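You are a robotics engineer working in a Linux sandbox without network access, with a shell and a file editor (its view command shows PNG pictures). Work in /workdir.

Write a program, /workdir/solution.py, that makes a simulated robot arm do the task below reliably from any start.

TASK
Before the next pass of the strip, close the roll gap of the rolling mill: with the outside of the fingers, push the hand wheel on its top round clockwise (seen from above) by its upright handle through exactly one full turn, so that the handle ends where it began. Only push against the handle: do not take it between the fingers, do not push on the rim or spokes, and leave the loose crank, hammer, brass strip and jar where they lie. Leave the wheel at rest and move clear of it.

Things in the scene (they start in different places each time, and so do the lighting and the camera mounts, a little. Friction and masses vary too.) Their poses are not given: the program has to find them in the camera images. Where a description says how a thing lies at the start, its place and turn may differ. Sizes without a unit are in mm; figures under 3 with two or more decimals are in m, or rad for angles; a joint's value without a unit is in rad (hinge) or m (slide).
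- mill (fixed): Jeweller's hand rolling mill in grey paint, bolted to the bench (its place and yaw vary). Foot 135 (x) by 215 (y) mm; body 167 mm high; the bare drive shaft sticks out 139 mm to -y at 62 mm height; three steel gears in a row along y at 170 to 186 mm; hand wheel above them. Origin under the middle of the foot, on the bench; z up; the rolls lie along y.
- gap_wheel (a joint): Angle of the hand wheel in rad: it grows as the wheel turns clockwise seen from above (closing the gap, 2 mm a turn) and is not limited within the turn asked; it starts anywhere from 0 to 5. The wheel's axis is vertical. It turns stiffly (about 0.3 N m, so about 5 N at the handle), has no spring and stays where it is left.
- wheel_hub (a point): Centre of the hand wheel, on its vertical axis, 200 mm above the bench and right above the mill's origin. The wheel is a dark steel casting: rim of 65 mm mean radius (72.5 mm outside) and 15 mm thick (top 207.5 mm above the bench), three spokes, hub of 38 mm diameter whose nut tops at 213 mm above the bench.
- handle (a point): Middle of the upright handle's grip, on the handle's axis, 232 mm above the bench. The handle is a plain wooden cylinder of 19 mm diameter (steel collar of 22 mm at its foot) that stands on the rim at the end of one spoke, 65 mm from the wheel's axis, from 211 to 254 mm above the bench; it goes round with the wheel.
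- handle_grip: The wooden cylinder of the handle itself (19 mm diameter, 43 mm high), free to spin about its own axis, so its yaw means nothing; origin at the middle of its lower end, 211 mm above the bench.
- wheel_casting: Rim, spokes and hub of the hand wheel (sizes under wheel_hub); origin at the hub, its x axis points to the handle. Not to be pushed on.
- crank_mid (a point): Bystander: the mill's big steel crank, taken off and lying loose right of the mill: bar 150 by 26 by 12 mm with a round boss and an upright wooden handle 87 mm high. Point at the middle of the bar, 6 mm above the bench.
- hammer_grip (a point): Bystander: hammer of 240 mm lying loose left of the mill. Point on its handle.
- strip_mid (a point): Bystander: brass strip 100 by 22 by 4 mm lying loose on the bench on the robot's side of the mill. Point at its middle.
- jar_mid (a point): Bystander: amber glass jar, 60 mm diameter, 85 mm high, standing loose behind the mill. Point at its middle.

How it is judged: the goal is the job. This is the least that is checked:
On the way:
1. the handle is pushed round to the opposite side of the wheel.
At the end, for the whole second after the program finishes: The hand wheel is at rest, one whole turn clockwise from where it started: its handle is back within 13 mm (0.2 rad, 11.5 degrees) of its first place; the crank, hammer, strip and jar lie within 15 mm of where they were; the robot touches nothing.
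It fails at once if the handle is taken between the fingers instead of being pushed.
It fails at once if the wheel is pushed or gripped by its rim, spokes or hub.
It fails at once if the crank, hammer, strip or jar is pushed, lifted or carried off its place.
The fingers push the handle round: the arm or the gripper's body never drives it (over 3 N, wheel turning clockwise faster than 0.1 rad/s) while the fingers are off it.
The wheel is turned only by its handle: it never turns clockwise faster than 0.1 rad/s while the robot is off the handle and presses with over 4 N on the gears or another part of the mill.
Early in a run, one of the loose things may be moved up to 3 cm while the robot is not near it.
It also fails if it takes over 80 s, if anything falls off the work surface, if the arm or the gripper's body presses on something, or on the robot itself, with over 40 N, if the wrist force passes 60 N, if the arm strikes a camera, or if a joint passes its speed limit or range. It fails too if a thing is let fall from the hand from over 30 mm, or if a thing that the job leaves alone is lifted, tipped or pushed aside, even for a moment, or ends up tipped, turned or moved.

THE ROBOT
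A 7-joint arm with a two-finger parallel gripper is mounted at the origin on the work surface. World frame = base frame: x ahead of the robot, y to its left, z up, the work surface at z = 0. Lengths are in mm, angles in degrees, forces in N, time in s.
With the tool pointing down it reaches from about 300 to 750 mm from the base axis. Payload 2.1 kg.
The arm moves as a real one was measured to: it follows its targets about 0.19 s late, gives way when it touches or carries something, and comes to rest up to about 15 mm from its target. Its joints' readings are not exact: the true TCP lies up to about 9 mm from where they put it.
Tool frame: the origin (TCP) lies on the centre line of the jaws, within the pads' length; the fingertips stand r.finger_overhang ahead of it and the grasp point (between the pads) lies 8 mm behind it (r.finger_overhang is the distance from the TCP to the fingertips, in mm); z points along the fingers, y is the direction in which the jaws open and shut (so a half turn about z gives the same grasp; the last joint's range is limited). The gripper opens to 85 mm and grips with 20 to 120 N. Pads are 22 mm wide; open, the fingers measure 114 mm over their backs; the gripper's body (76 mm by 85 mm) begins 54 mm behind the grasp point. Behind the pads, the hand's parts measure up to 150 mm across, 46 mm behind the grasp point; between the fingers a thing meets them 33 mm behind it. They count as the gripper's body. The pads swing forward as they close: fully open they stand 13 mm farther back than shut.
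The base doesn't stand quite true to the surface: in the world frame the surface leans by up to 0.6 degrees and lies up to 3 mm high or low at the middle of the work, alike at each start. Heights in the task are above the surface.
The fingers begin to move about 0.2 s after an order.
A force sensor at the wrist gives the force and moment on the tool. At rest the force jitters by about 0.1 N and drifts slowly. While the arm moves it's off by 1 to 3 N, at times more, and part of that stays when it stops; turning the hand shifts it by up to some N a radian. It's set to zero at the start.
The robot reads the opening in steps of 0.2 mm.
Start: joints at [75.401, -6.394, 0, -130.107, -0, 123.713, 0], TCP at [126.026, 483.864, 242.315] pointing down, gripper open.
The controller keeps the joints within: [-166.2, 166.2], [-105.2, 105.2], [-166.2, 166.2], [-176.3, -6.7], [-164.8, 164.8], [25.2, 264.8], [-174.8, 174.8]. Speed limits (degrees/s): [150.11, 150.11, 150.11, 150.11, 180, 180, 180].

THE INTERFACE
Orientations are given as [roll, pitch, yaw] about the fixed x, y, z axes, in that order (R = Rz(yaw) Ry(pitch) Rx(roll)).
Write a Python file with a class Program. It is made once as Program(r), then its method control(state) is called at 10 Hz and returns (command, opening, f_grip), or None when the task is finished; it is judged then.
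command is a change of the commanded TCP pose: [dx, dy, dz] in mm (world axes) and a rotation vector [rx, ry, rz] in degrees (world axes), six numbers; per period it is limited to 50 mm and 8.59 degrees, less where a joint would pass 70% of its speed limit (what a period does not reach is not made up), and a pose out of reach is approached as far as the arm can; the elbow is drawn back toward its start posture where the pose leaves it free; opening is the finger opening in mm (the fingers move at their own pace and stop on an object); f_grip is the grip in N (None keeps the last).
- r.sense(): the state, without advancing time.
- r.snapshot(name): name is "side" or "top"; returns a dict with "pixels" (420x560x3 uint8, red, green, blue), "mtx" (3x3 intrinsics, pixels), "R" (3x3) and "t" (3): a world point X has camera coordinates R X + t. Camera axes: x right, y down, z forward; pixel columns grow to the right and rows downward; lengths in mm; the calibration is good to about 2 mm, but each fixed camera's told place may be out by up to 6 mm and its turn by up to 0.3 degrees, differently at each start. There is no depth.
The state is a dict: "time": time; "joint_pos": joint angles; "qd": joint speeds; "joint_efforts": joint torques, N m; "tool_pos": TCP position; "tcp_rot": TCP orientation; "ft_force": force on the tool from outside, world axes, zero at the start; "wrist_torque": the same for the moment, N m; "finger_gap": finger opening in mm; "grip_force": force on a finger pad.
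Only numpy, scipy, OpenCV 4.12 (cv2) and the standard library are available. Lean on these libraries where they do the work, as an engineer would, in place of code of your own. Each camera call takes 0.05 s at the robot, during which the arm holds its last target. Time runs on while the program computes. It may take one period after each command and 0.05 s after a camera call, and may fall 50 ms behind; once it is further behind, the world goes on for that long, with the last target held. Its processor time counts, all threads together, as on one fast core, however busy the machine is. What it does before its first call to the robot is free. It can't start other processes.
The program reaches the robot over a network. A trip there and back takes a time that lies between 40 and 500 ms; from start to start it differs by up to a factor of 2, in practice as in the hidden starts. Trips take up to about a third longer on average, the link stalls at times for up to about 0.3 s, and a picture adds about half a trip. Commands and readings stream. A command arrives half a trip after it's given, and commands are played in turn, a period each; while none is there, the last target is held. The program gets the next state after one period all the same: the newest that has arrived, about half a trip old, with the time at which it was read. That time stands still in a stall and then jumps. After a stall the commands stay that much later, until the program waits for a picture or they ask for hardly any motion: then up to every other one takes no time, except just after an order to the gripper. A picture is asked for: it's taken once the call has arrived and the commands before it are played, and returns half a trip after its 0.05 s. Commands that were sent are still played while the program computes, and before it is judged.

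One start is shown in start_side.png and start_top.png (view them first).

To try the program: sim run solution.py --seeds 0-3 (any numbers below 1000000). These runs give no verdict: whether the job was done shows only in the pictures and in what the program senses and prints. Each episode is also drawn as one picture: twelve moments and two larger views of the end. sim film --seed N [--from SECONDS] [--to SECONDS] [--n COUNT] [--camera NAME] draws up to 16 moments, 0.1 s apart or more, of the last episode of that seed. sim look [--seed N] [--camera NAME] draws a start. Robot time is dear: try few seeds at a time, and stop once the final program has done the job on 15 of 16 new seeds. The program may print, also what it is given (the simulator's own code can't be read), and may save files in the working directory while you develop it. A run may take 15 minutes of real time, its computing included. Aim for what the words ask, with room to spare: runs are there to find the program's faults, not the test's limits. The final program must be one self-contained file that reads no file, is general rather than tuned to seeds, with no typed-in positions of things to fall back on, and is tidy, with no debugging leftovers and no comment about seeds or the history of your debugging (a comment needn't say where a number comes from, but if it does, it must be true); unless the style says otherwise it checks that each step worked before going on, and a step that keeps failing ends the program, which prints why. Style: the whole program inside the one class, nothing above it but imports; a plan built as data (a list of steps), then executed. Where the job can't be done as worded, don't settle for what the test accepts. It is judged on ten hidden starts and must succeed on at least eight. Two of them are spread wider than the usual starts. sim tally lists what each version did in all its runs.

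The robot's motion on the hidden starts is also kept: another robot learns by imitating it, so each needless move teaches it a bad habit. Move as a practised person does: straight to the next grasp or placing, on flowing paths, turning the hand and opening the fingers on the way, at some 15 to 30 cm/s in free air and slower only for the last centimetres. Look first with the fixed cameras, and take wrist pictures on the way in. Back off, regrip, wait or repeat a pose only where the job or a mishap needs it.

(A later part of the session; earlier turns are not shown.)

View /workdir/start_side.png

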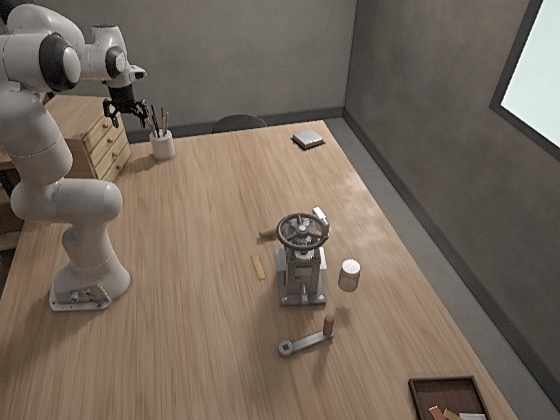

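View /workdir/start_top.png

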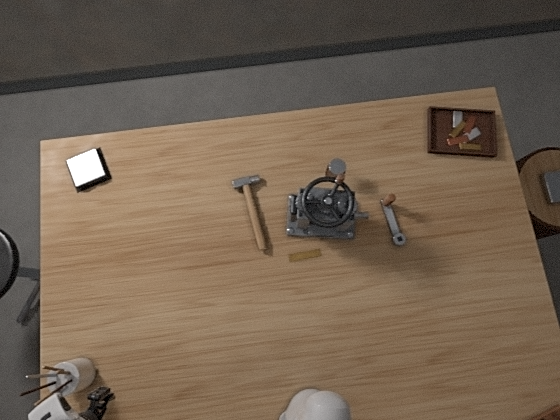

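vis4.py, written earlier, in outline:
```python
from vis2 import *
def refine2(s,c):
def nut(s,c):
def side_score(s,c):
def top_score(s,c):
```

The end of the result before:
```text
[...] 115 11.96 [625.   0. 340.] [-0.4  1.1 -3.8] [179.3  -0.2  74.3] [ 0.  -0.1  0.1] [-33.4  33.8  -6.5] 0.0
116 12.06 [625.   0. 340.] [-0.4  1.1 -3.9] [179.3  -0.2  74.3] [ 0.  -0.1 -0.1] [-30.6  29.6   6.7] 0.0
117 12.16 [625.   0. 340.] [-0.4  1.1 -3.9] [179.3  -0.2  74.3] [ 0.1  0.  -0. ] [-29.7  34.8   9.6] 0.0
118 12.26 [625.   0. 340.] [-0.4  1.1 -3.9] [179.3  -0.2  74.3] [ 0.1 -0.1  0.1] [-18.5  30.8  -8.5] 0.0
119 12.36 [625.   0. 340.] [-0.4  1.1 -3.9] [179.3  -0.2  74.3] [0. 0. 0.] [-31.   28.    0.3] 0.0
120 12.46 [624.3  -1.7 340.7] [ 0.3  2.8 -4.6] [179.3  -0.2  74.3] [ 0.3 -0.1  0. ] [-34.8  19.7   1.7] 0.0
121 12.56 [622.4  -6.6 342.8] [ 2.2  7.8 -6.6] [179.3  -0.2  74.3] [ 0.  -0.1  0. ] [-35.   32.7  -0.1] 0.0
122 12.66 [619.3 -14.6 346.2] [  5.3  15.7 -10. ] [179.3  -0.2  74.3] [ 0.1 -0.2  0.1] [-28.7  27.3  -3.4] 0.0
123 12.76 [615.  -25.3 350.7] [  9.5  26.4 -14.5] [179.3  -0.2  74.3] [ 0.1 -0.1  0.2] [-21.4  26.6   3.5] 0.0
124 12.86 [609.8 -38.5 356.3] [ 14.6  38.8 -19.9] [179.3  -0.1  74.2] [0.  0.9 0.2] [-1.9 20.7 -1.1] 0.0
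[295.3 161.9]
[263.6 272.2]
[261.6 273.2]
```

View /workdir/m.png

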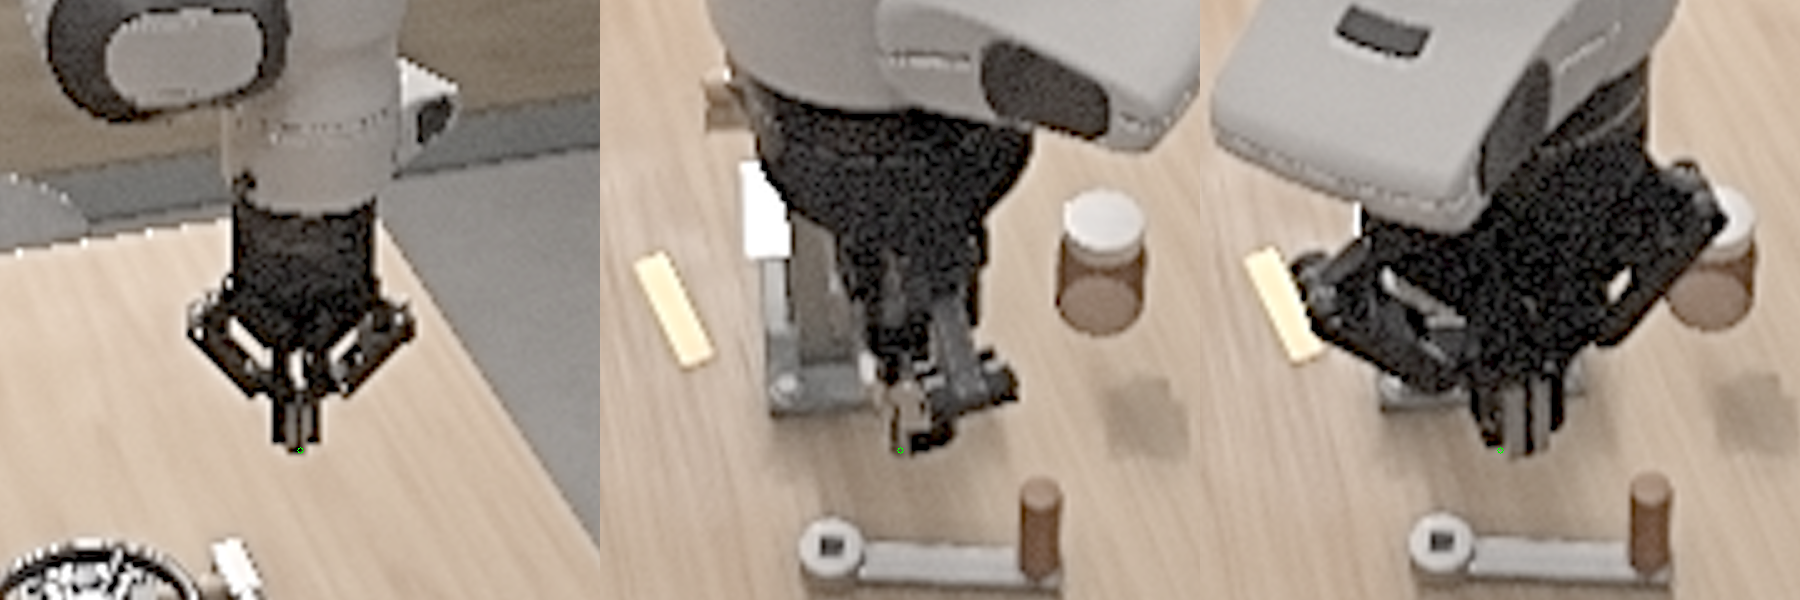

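```bash
cd /workdir; cat > vis5.py <<'E'
from vis4 import *
def refine3(s,c,inner=.5):
    a=np.linspace(0,2*np.pi,90,endpoint=False)
    eye=-s['R'].T@s['t']; v=np.r_[c,200]-eye
    e=np.c_[np.cos(a),np.sin(a),0*a]; n=np.cross(np.cross([0,0,1],e),v); n/=np.linalg.norm(n,axis=1,keepdims=True)
    n*=np.sign((n*e).sum(1))[:,None]
    lum=ndimage.gaussian_filter(s['lum'],.4)
    def score(p):
        P=np.r_[p[:2],200]+65*e
        L=lambda k:ndimage.map_coordinates(lum,project(s,P+k*n).T[::-1].astype(float),order=1)
        h=p[2]
        return -(np.tanh((L(h+2)-L(h-2))/.5).mean()+inner*np.tanh((L(-h-2)-L(-h+2))/.5).mean())
    f=optimize.minimize(score,np.r_[c,7],method='Nelder-Mead',options=dict(initial_simplex=np.r_[c,7]+np.r_[np.zeros((1,3)),np.diag([2,2,1])],xatol=.1,fatol=1e-3))
    return f.x,-f.fun
def side_score2(s,c):
    eye=-s['R'].T@s['t']; v=np.r_[c,200]-eye; u=np.cross(v,[0,0,1]); u/=np.linalg.norm(u)
    P=polar(c,65.,A[:,None],np.arange(215,248,3.)[None])
    L=lambda o,im:sample(s,im,P+o*u)
    w=s['warm']
    mid=(L(-4,w)+L(0,w)+L(4,w))/3
    v1=np.mean(np.clip(mid-np.maximum(L(-16,w),L(16,w)),-.2,.5),axis=1)
    return v1
if __name__=='__main__':
  T=[];D=[]
  for f in sorted(glob.glob('data/g*.pkl')):
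    d=pickle.load(open(f,'rb')); o=[]; cs={}
    for cam in('top','side'):
        s=prep(d[cam]); xs,ys,m=ringmap(s)
        i,j=np.unravel_index(m.argmax(),m.shape); c=np.array([xs[i],ys[j]])
        t=time.time();p,q=refine3(s,c,1.);t=time.time()-t; c2=p[:2]; cs[cam]=c2
        print(cam,(c2-c).round(1),p[2].round(1),q.round(2),nut(s,c2),round(t,3),end=' | ')
    print((cs['side']-cs['top']).round(1),end=' ');D.append(cs['side']-cs['top'])
    a=side_score2(d['side'],cs['side']); b,b2=top_score(d['top'],cs['top'])
    print(a.argmax(),b.argmax(),b2.argmax())
    im=np.full((200,720,3),255,'u1')
    for v,col in((a,(255,0,0)),(b*.5,(0,0,255)),(b2*.5,(0,160,0))):
        cv2.polylines(im,[np.c_[np.arange(360)*2,150-v*200].astype('i4')],False,col)
    T.append(im)
  print(np.mean(D,0),np.std(D,0))
  cv2.imwrite('m.png',np.hstack([np.vstack(T[:8]),np.vstack(T[8:])]))
E
python3 vis5.py
```

```text
top [5.2 0.6] 8.7 0.85 [-3.5 -1. ] 0.031 | side [3.4 2.5] 6.0 0.65 [-2.  -3.5] 0.026 | [  3.3 -15.6] 302 21 22
top [1.  0.8] 7.6 1.04 [-0.5  0. ] 0.021 | side [3.3 2. ] 5.7 1.16 [-3.   1.5] 0.024 | [-5.2 -3.8] 128 125 121
top [0.3 0.9] 5.6 1.05 [-1.  3.] 0.025 | side [-1.2 -0.3] 3.3 1.52 [5.5 6. ] 0.032 | [-4.   3.9] 175 175 170
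top [0.9 1. ] 7.9 1.14 [ 0.  -0.5] 0.022 | side [-1.3 -1.8] 3.1 1.42 [1. 4.] 0.043 | [-2.1 -5.3] 339 340 343
top [-2.8  0.7] 3.2 1.1 [4. 4.] 0.033 | side [-0.7 -3.3] 3.3 1.52 [2. 6.] 0.03 | [2.1 3.5] 332 332 71
top [0.9 2.5] 7.5 1.13 [ 0.  -1.5] 0.037 | side [-0.8 -1.9] 4.6 1.15 [1.  3.5] 0.03 | [ 0.8 -4.3] 163 166 162
top [-0.2  2.4] 7.5 1.23 [ 0.5 -2. ] 0.022 | side [-1.2 -2.3] 4.2 1.38 [1.5 5.5] 0.03 | [-3.6  0.3] 262 25 100
top [ 1.  -0.2] 7.6 1.06 [-1.  0.] 0.018 | side [-1.5  1.7] 6.6 1.47 [-0.5 -3. ] 0.019 | [5.1 6.9] 52 56 61
top [4.3 1.4] 3.5 0.86 [-5.   4.5] 0.024 | side [-2.4  1.4] 5.0 1.29 [3.5 4.5] 0.025 | [-19.2   2.5] 184 356 359
top [-1.2  1.6] 7.8 1.17 [-1.  -1.5] 0.023 | side [-0.6 -0.1] 5.0 1.21 [-1.   3.5] 0.021 | [-1.8 -9.2] 115 114 110
top [1.2 2.1] 8.0 1.0 [ 0.5 -1.5] 0.015 | side [-0.4 -0. ] 6.0 0.81 [-1.  2.] 0.016 | [0.9 7.8] 184 183 179
top [0.7 2.8] 5.7 1.04 [0.  3.5] 0.014 | side [-2.9 -0.1] 4.7 1.14 [4. 1.] 0.021 | [3.8 7.1] 289 285 293
top [3.  1.6] 7.7 0.84 [-1.5 -1. ] 0.019 | side [0.  2.9] 5.9 1.22 [ 6.  -7.5] 0.014 | [-12.9   1.3] 266 41 13
top [1.7 2.8] 8.0 1.02 [-1.  0.] 0.016 | side [-0.3 -1.5] 4.2 1.51 [2.5 5. ] 0.022 | [-12.   -6.8] 321 28 87
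top [2.6 0.5] 3.7 0.97 [-1.  6.] 0.017 | side [-1.1 -0.8] 4.8 1.49 [3. 3.] 0.021 | [-3.6 -3.9] 164 315 290
top [3.3 3.1] 7.9 1.01 [-1. -1.] 0.018 | side [-1.9 -3. ] 3.7 1.49 [2. 5.] 0.039 | [ -5.2 -11.1] 170 20 72
[-3.3687943  -1.66342012] [6.42848221 6.71866457]
```

```bash
cd /workdir; cat > t5.py <<'E'
from vis5 import *
D=[]
for f in sorted(glob.glob('data/g*.pkl')):
    d=pickle.load(open(f,'rb')); R={}
    for cam in('top','side'):
        s=prep(d[cam]); xs,ys,m=ringmap(s)
        i,j=np.unravel_index(m.argmax(),m.shape); c=np.array([xs[i],ys[j]])
        c1=refine(s,c)[0]; p=refine3(s,c,0)[0]; n=c1+nut(s,c1); R[cam]=(c,c1,p[:2],n)
        print(cam,(c-n).round(1),(c1-n).round(1),(p[:2]-n).round(1),p[2].round(1),end=' | ')
    print(); D.append([x-R['top'][3] for x in R['side']])
print(np.mean(D,0),np.std(D,0))
E
python3 t5.py
```

```text
top [-1.5  0.1] [0.5 0. ] [1.5 0.1] 7.1 | side [-1.5  1. ] [0. 3.] [1.5 3.5] 6.3 | 
top [-0.2 -0.9] [ 1. -1.] [ 1.  -0.4] 7.3 | side [-0.3 -3.6] [3.5 0. ] [1.3 0.5] 6.6 | 
top [ 0.7 -4. ] [0.5 0. ] [ 0.2 -2.7] 5.5 | side [-4.2 -6.7] [-4.5 -5. ] [-2.5 -4.9] 5.4 | 
top [-1.1 -0.1] [0.5 0. ] [-0.2  0.8] 7.8 | side [ 0.6 -2.5] [4.5 0. ] [0.8 0.6] 5.5 | 
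top [-1.5 -4.7] [ 0.  -0.5] [ 0.3 -0.1] 7.0 | side [-1.7 -3.7] [-0.5 -1. ] [-2.3 -1.2] 5.7 | 
top [-0.7 -1.4] [0.5 0.5] [-0.   1.2] 7.1 | side [-0.4 -1.4] [-0.5 -1.5] [-0.1 -1.4] 5.6 | 
top [-0.1 -0.6] [0.  0.5] [-0.3  1.6] 7.3 | side [-0.7 -3.5] [ 1.5 -3. ] [-0.4 -2. ] 6.3 | 
top [ 0.5 -0. ] [ 2. -1.] [ 1.5 -0.3] 7.3 | side [2.4 1.2] [1.5 1.5] [0.1 1.2] 6.0 | 
top [ 0.7 -5.9] [ 1. -1.] [1.1 0.3] 6.9 | side [-1.  -5.4] [-3.5 -5.5] [-2.4 -4. ] 5.3 | 
top [2. 0.] [1. 0.] [0.8 1.3] 7.2 | side [ 1.7 -3.7] [ 3.5 -2. ] [ 0.9 -2.4] 5.6 | 
top [-1.7 -0.6] [0.  0.5] [-0.7  1.5] 7.5 | side [ 1.3 -1.7] [0.5 0.5] [ 0.5 -0.1] 6.6 | 
top [-0.7 -6.1] [0.5 0. ] [-0.4 -3.2] 5.3 | side [-1. -1.] [-3.   0.5] [-0.4  0.5] 6.6 | 
top [-1.4 -0.2] [0. 1.] [0.7 1.6] 7.2 | side [-5.9  3.6] [-5.5  9.5] [-3.4  7.4] 6.6 | 
top [-0.7 -2.4] [0.5 0. ] [0.5 0.2] 7.5 | side [-2.4 -4.1] [0.5 1. ] [-2.3 -3.3] 4.9 | 
top [-1.8 -6.8] [ 1.  -0.5] [ 1.3 -5.9] 3.4 | side [-1.6 -2.6] [0.5 1.5] [ 0.3 -4.1] 4.4 | 
top [-2.7 -2.1] [0.  0.5] [0.  0.6] 7.4 | side [ 0.1 -2.4] [-0.5  1. ] [ 1.  -3.8] 4.4 | 
[[-2.03409154 -2.07449105]
 [-1.22556629  0.23662907]
 [-1.56394295 -0.64424411]
 [-1.10056629  0.20537907]] [[5.73846779 6.4397451 ]
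 [5.61076699 6.20957389]
 [5.65548378 6.74490638]
 [4.996483   6.93448354]]
```

```bash
cd /workdir; cat > t6.py <<'E'
from vis5 import *
def top2(s,c):
    rgb=s['pixels'].astype('f4'); red=rgb[...,0]-rgb[...,2]
    g=np.linspace(0,2*np.pi,8,endpoint=False)
    P=polar(c,65.,A[:,None],222.)+np.c_[4*np.cos(g),4*np.sin(g),0*g][None]
    v=sample(s,red,P).mean(1)/np.percentile(red,75)
    b=sample(s,s['lum'],P).mean(1)
    hp=lambda v:v-(np.roll(v,20)+np.roll(v,-20))/2
    return hp(v), hp(b)*np.clip(v,0,1),v
T=[]
for f in sorted(glob.glob('data/g*.pkl')):
    d=pickle.load(open(f,'rb')); cs={}
    for cam in('top','side'):
        s=prep(d[cam]); xs,ys,m=ringmap(s)
        i,j=np.unravel_index(m.argmax(),m.shape); c=np.array([xs[i],ys[j]])
        cs[cam]=refine(s,c)[0]
    a=side_score2(d['side'],cs['side']); b,b2,v=top2(d['top'],cs['top'])
    tot=ndimage.gaussian_filter1d(2*a+b+b2,3,mode='wrap'); k=tot.argmax(); r=np.roll(tot,-k)
    print(a.argmax(),b.argmax(),b2.argmax(),k,r[0].round(2),r[25:-25].max().round(2),a[k].round(2),b[k].round(2),b2[k].round(2),v[k].round(2))
    im=np.full((200,720,3),255,'u1')
    for v,col in((a,(255,0,0)),(b*.5,(0,0,255)),(b2*.5,(0,160,0)),(tot*.3,(0,0,0))):
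        cv2.polylines(im,[np.c_[np.arange(360)*2,150-v*200].astype('i4')],False,col)
    T.append(im)
cv2.imwrite('m.png',np.hstack([np.vstack(T[:8]),np.vstack(T[8:])]))
E
python3 t6.py
```

```text
304 306 311 306 1.38 0.11 0.41 0.49 0.21 0.52
133 124 122 125 1.68 0.12 0.38 0.68 0.38 0.71
177 178 174 177 1.69 0.09 0.33 0.58 0.56 0.59
341 311 314 341 0.61 0.57 0.25 0.05 0.09 0.6
326 326 331 327 0.91 0.16 0.25 0.23 0.19 0.65
164 166 163 165 1.41 0.25 0.13 0.67 0.6 0.7
259 264 267 262 1.01 0.23 0.22 0.43 0.22 0.43
54 56 60 55 1.64 0.25 0.48 0.45 0.42 0.84
183 185 181 183 1.51 0.31 0.27 0.61 0.45 0.66
118 113 111 114 0.92 0.06 0.17 0.46 0.21 0.46
187 183 181 183 1.27 0.13 0.11 0.62 0.51 0.73
288 285 292 290 0.96 0.22 0.19 0.27 0.41 0.57
266 267 270 267 1.3 0.18 0.33 0.59 0.29 0.59
316 318 327 321 0.97 0.17 0.32 0.21 0.15 0.56
168 167 164 166 1.8 0.14 0.33 0.72 0.54 0.74
178 173 167 173 1.16 0.13 0.29 0.57 0.08 0.73
```

```bash
cd /workdir; cat > t6.py <<'E'
from vis5 import *
import sys
Z=float(sys.argv[1])
def top2(s,c):
    rgb=s['pixels'].astype('f4'); red=rgb[...,0]-rgb[...,2]
    g=np.linspace(0,2*np.pi,8,endpoint=False)
    P=polar(c,65.,A[:,None],Z)+np.c_[3*np.cos(g),3*np.sin(g),0*g][None]
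    v=sample(s,red,P).mean(1)/np.percentile(red,75)
    b=sample(s,rgb[...,0],P).mean(1)/np.percentile(rgb[...,0],75)
    hp=lambda v:v-np.maximum(np.roll(v,18),np.roll(v,-18))
    return hp(v), hp(b*np.clip(v*2,0,1)),v
T=[]
for f in sorted(glob.glob('data/g*.pkl')):
    d=pickle.load(open(f,'rb')); cs={}
    for cam in('top','side'):
        s=prep(d[cam]); xs,ys,m=ringmap(s)
        i,j=np.unravel_index(m.argmax(),m.shape); c=np.array([xs[i],ys[j]])
        cs[cam]=refine(s,c)[0]
    a=side_score2(d['side'],cs['side']); b,b2,v=top2(d['top'],cs['top'])
    tot=ndimage.gaussian_filter1d(a+b2,3,mode='wrap'); k=tot.argmax(); r=np.roll(tot,-k)
    print(a.argmax(),b.argmax(),b2.argmax(),k,r[0].round(2),r[25:-25].max().round(2),'|',a[k].round(2),np.roll(a,-k)[25:-25].max().round(2),'|',b2[k].round(2),np.roll(b2,-k)[25:-25].max().round(2),v[k].round(2))
E
for z in 208 214; do python3 t6.py $z; echo; done
```

```text
304 309 311 308 0.8 0.04 | 0.34 0.05 | 0.51 0.03 0.49
133 122 120 123 0.94 -0.01 | 0.36 0.03 | 0.7 0.08 0.74
177 177 173 176 1.02 0.0 | 0.33 0.03 | 0.73 0.01 0.6
341 340 343 342 0.6 0.01 | 0.25 0.14 | 0.45 0.06 0.51
326 332 333 331 0.5 0.0 | 0.24 0.07 | 0.26 0.07 0.58
164 166 162 163 0.9 0.02 | 0.12 0.02 | 0.86 0.03 0.68
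259 267 267 265 0.65 0.04 | 0.15 0.06 | 0.62 0.03 0.45
54 52 55 54 0.9 0.12 | 0.49 0.14 | 0.5 0.02 0.8
183 185 180 183 0.8 0.03 | 0.27 0.03 | 0.56 0.07 0.63
118 112 110 112 0.69 -0.01 | 0.13 0.01 | 0.7 0.02 0.47
187 185 183 184 0.78 0.0 | 0.12 0.01 | 0.73 0.03 0.76
288 290 294 292 0.73 -0.01 | 0.18 0.01 | 0.65 0.04 0.55
266 268 270 268 0.86 0.04 | 0.29 0.1 | 0.69 0.06 0.59
316 324 328 327 0.58 0.03 | 0.25 0.09 | 0.38 0.08 0.52
168 168 163 167 0.98 0.01 | 0.34 0.0 | 0.68 0.04 0.78
178 170 168 171 0.67 0.06 | 0.26 0.08 | 0.43 0.06 0.72

304 308 310 308 0.85 0.04 | 0.34 0.05 | 0.57 0.03 0.51
133 123 120 123 0.97 0.03 | 0.36 0.03 | 0.74 0.15 0.74
177 177 173 176 1.03 0.0 | 0.33 0.03 | 0.74 0.02 0.6
341 341 343 342 0.5 0.03 | 0.25 0.14 | 0.32 0.1 0.56
326 330 332 330 0.4 0.02 | 0.25 0.07 | 0.16 0.11 0.62
164 166 162 164 0.9 0.01 | 0.13 0.02 | 0.84 0.03 0.71
259 266 266 264 0.69 0.04 | 0.16 0.06 | 0.62 0.04 0.45
54 54 57 54 0.81 0.12 | 0.49 0.14 | 0.39 0.06 0.83
183 185 180 183 0.81 0.13 | 0.27 0.03 | 0.56 0.2 0.66
118 112 111 113 0.72 -0.01 | 0.15 0.01 | 0.68 0.02 0.47
187 184 182 183 0.79 0.0 | 0.11 0.01 | 0.74 0.06 0.76
288 289 293 292 0.73 0.01 | 0.18 0.01 | 0.66 0.07 0.55
266 268 269 268 0.89 0.04 | 0.29 0.1 | 0.74 0.05 0.6
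316 324 328 326 0.6 0.07 | 0.26 0.09 | 0.41 0.16 0.53
168 168 163 166 0.99 0.01 | 0.33 0.0 | 0.69 0.04 0.78
178 171 169 171 0.68 0.06 | 0.26 0.08 | 0.46 0.14 0.73
```

```bash
cd /workdir; cat > exp2.py <<'E'
import numpy as np, pickle, os, sys
sys.path.insert(0,'/workdir')
from vis5 import *
def top2(s,c):
    rgb=s['pixels'].astype('f4'); red=rgb[...,0]-rgb[...,2]
    g=np.linspace(0,2*np.pi,8,endpoint=False)
    P=polar(c,65.,A[:,None],208.)+np.c_[3*np.cos(g),3*np.sin(g),0*g][None]
    v=sample(s,red,P).mean(1)/np.percentile(red,75)
    b=sample(s,rgb[...,0],P).mean(1)/np.percentile(rgb[...,0],75)
    hp=lambda v:v-np.maximum(np.roll(v,18),np.roll(v,-18))
    return hp(b*np.clip(v*2,0,1))
class Program:
    def __init__(s,r):
        s.r=r; s.g=s.run(); s.log=[]; s.pics=[]; s.st=r.sense(); s.p=s.st['tool_pos'].copy(); s.yaw=s.st['tcp_rot'][2]; s.ph=''
    def control(s,st):
        s.st=st
        try: p,yaw=next(s.g)
        except StopIteration:
            pickle.dump((s.log,s.pics,s.info),open(f'data/e2_{int(s.info[0][0])}.pkl','wb')); return None
        c=np.r_[p-s.p,0,0,yaw-s.yaw]; s.p=np.array(p,float); s.yaw=yaw
        s.log.append((st,s.p.copy(),yaw,s.ph))
        return c,0,20
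    def go(s,p,yaw,T):
        p0,y0=s.p.copy(),s.yaw
        for u in np.linspace(0,1,int(T*10)+1)[1:]:
            k=u*u*(3-2*u); yield p0+k*(np.array(p)-p0),y0+k*(yaw-y0)
    def hold(s,T):
        for i in range(int(T*10)): yield s.p,s.yaw
    def snap(s):
        s.pics.append({n:s.r.snapshot(n) for n in('top','side')}|{'st':s.r.sense()})
    def see(s):
        s.snap(); d={k:dict(v) for k,v in s.pics[-1].items()}; cs={}
        for cam in('top','side'):
            q=prep(d[cam]); xs,ys,m=ringmap(q)
            i,j=np.unravel_index(m.argmax(),m.shape); cs[cam]=refine(q,np.array([xs[i],ys[j]]))[0]
        k=ndimage.gaussian_filter1d(side_score2(d['side'],cs['side'])+top2(d['top'],cs['top']),3,mode='wrap').argmax()
        print(cs,k); return (cs['top']+cs['side'])/2,A[k],cs
    def run(s):
        c,th,cs=s.see(); s.info=(c,th,cs)
        yaw=np.degrees(th)-90; yaw=(yaw-30+90)%180-90+30
        P=lambda a,z:np.r_[c+69*np.array([np.cos(a),np.sin(a)]),z]
        a0=th+np.radians(38); a1=th+np.radians(17.5)-2*np.pi
        yield from s.go(P(a0,315),yaw,3); yield from s.go(P(a0,243),yaw,1); s.ph='tare'; yield from s.hold(1); s.snap()
        s.ph='push'
        for u in np.linspace(0,1,81)[1:]:
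            yield P(a0+u*(a1-a0),243),yaw
        s.ph='end'
        yield from s.hold(1.5); s.snap(); s.ph='out'
        yield from s.go(P(a1+.15,320),yaw,1)
        yield from s.go(s.p+[-60,200,20],yaw,1.5); yield from s.hold(.5); s.see()
E
sim run exp2.py --seeds 0-2; cat > t.py <<'E'
import pickle,numpy as np,cv2,sys
np.set_printoptions(precision=1,suppress=True,linewidth=200)
log,pics,(c,th,cs)=pickle.load(open(sys.argv[1],'rb'))
print(c,np.degrees(th),log[-1][2])
for i,(st,p,y,ph) in enumerate(log):
    if ph in('tare','push','end'):
        d=st['tool_pos'][:2]-c; a=np.arctan2(d[1],d[0]); dc=p[:2]-c; ac=np.arctan2(dc[1],dc[0])
        ah=a-.32; er=np.array([np.cos(ah),np.sin(ah)]); et=np.array([er[1],-er[0]]); F=st['ft_force']; M=st['wrist_torque']*1000
        print(i,ph,'%.2f cmd %.0f act %.0f r %.1f z %.1f'%(st['time'],np.degrees(th-ac)%360,np.degrees(th-a)%360,np.hypot(*d),st['tool_pos'][2]),'Ft %.1f Fr %.1f'%(F[:2]@et,F[:2]@er),F,M,st['tcp_rot'],st['finger_gap'])
E
ls data | grep e2
```

```text
seed 0: ran (20.98 s)
  peaks (forces smoothed over 0.04 s; joint_speed as a share of its limit): {'wrist_N': 7.74, 'joint_speed': 0.21}
  printed:
    {'top': array([ 613.73991303, -115.10626055]), 'side': array([ 608.77617566, -116.35824586])} 123
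    {'top': array([ 613.85723025, -115.30013968]), 'side': array([ 609.05635989, -116.32998543])} 253
seed 1: ran (20.57 s)
  peaks (forces smoothed over 0.04 s; joint_speed as a share of its limit): {'wrist_N': 10.32, 'joint_speed': 0.19}
  printed:
    {'top': array([519.45098155,  64.92895961]), 'side': array([524.0097135 ,  49.50704023])} 308
    {'top': array([519.43530369,  64.62733753]), 'side': array([524.08712787,  49.9346904 ])} 254
seed 2: ran (20.76 s)
  peaks (forces smoothed over 0.04 s; joint_speed as a share of its limit): {'wrist_N': 7.52, 'joint_speed': 0.22}
  printed:
    {'top': array([512.34049109,  36.48536296]), 'side': array([509.73555982,  39.20718983])} 176
    {'top': array([512.40289639,  36.49894054]), 'side': array([510.69080265,  39.40139516])} 68
seed 0 drawn, picture: /workdir/pics/film_20_0.png
seed 1 drawn, picture: /workdir/pics/film_20_1.png
seed 2 drawn, picture: /workdir/pics/film_20_2.png
3 run
e2_511.pkl
e2_521.pkl
e2_611.pkl
```

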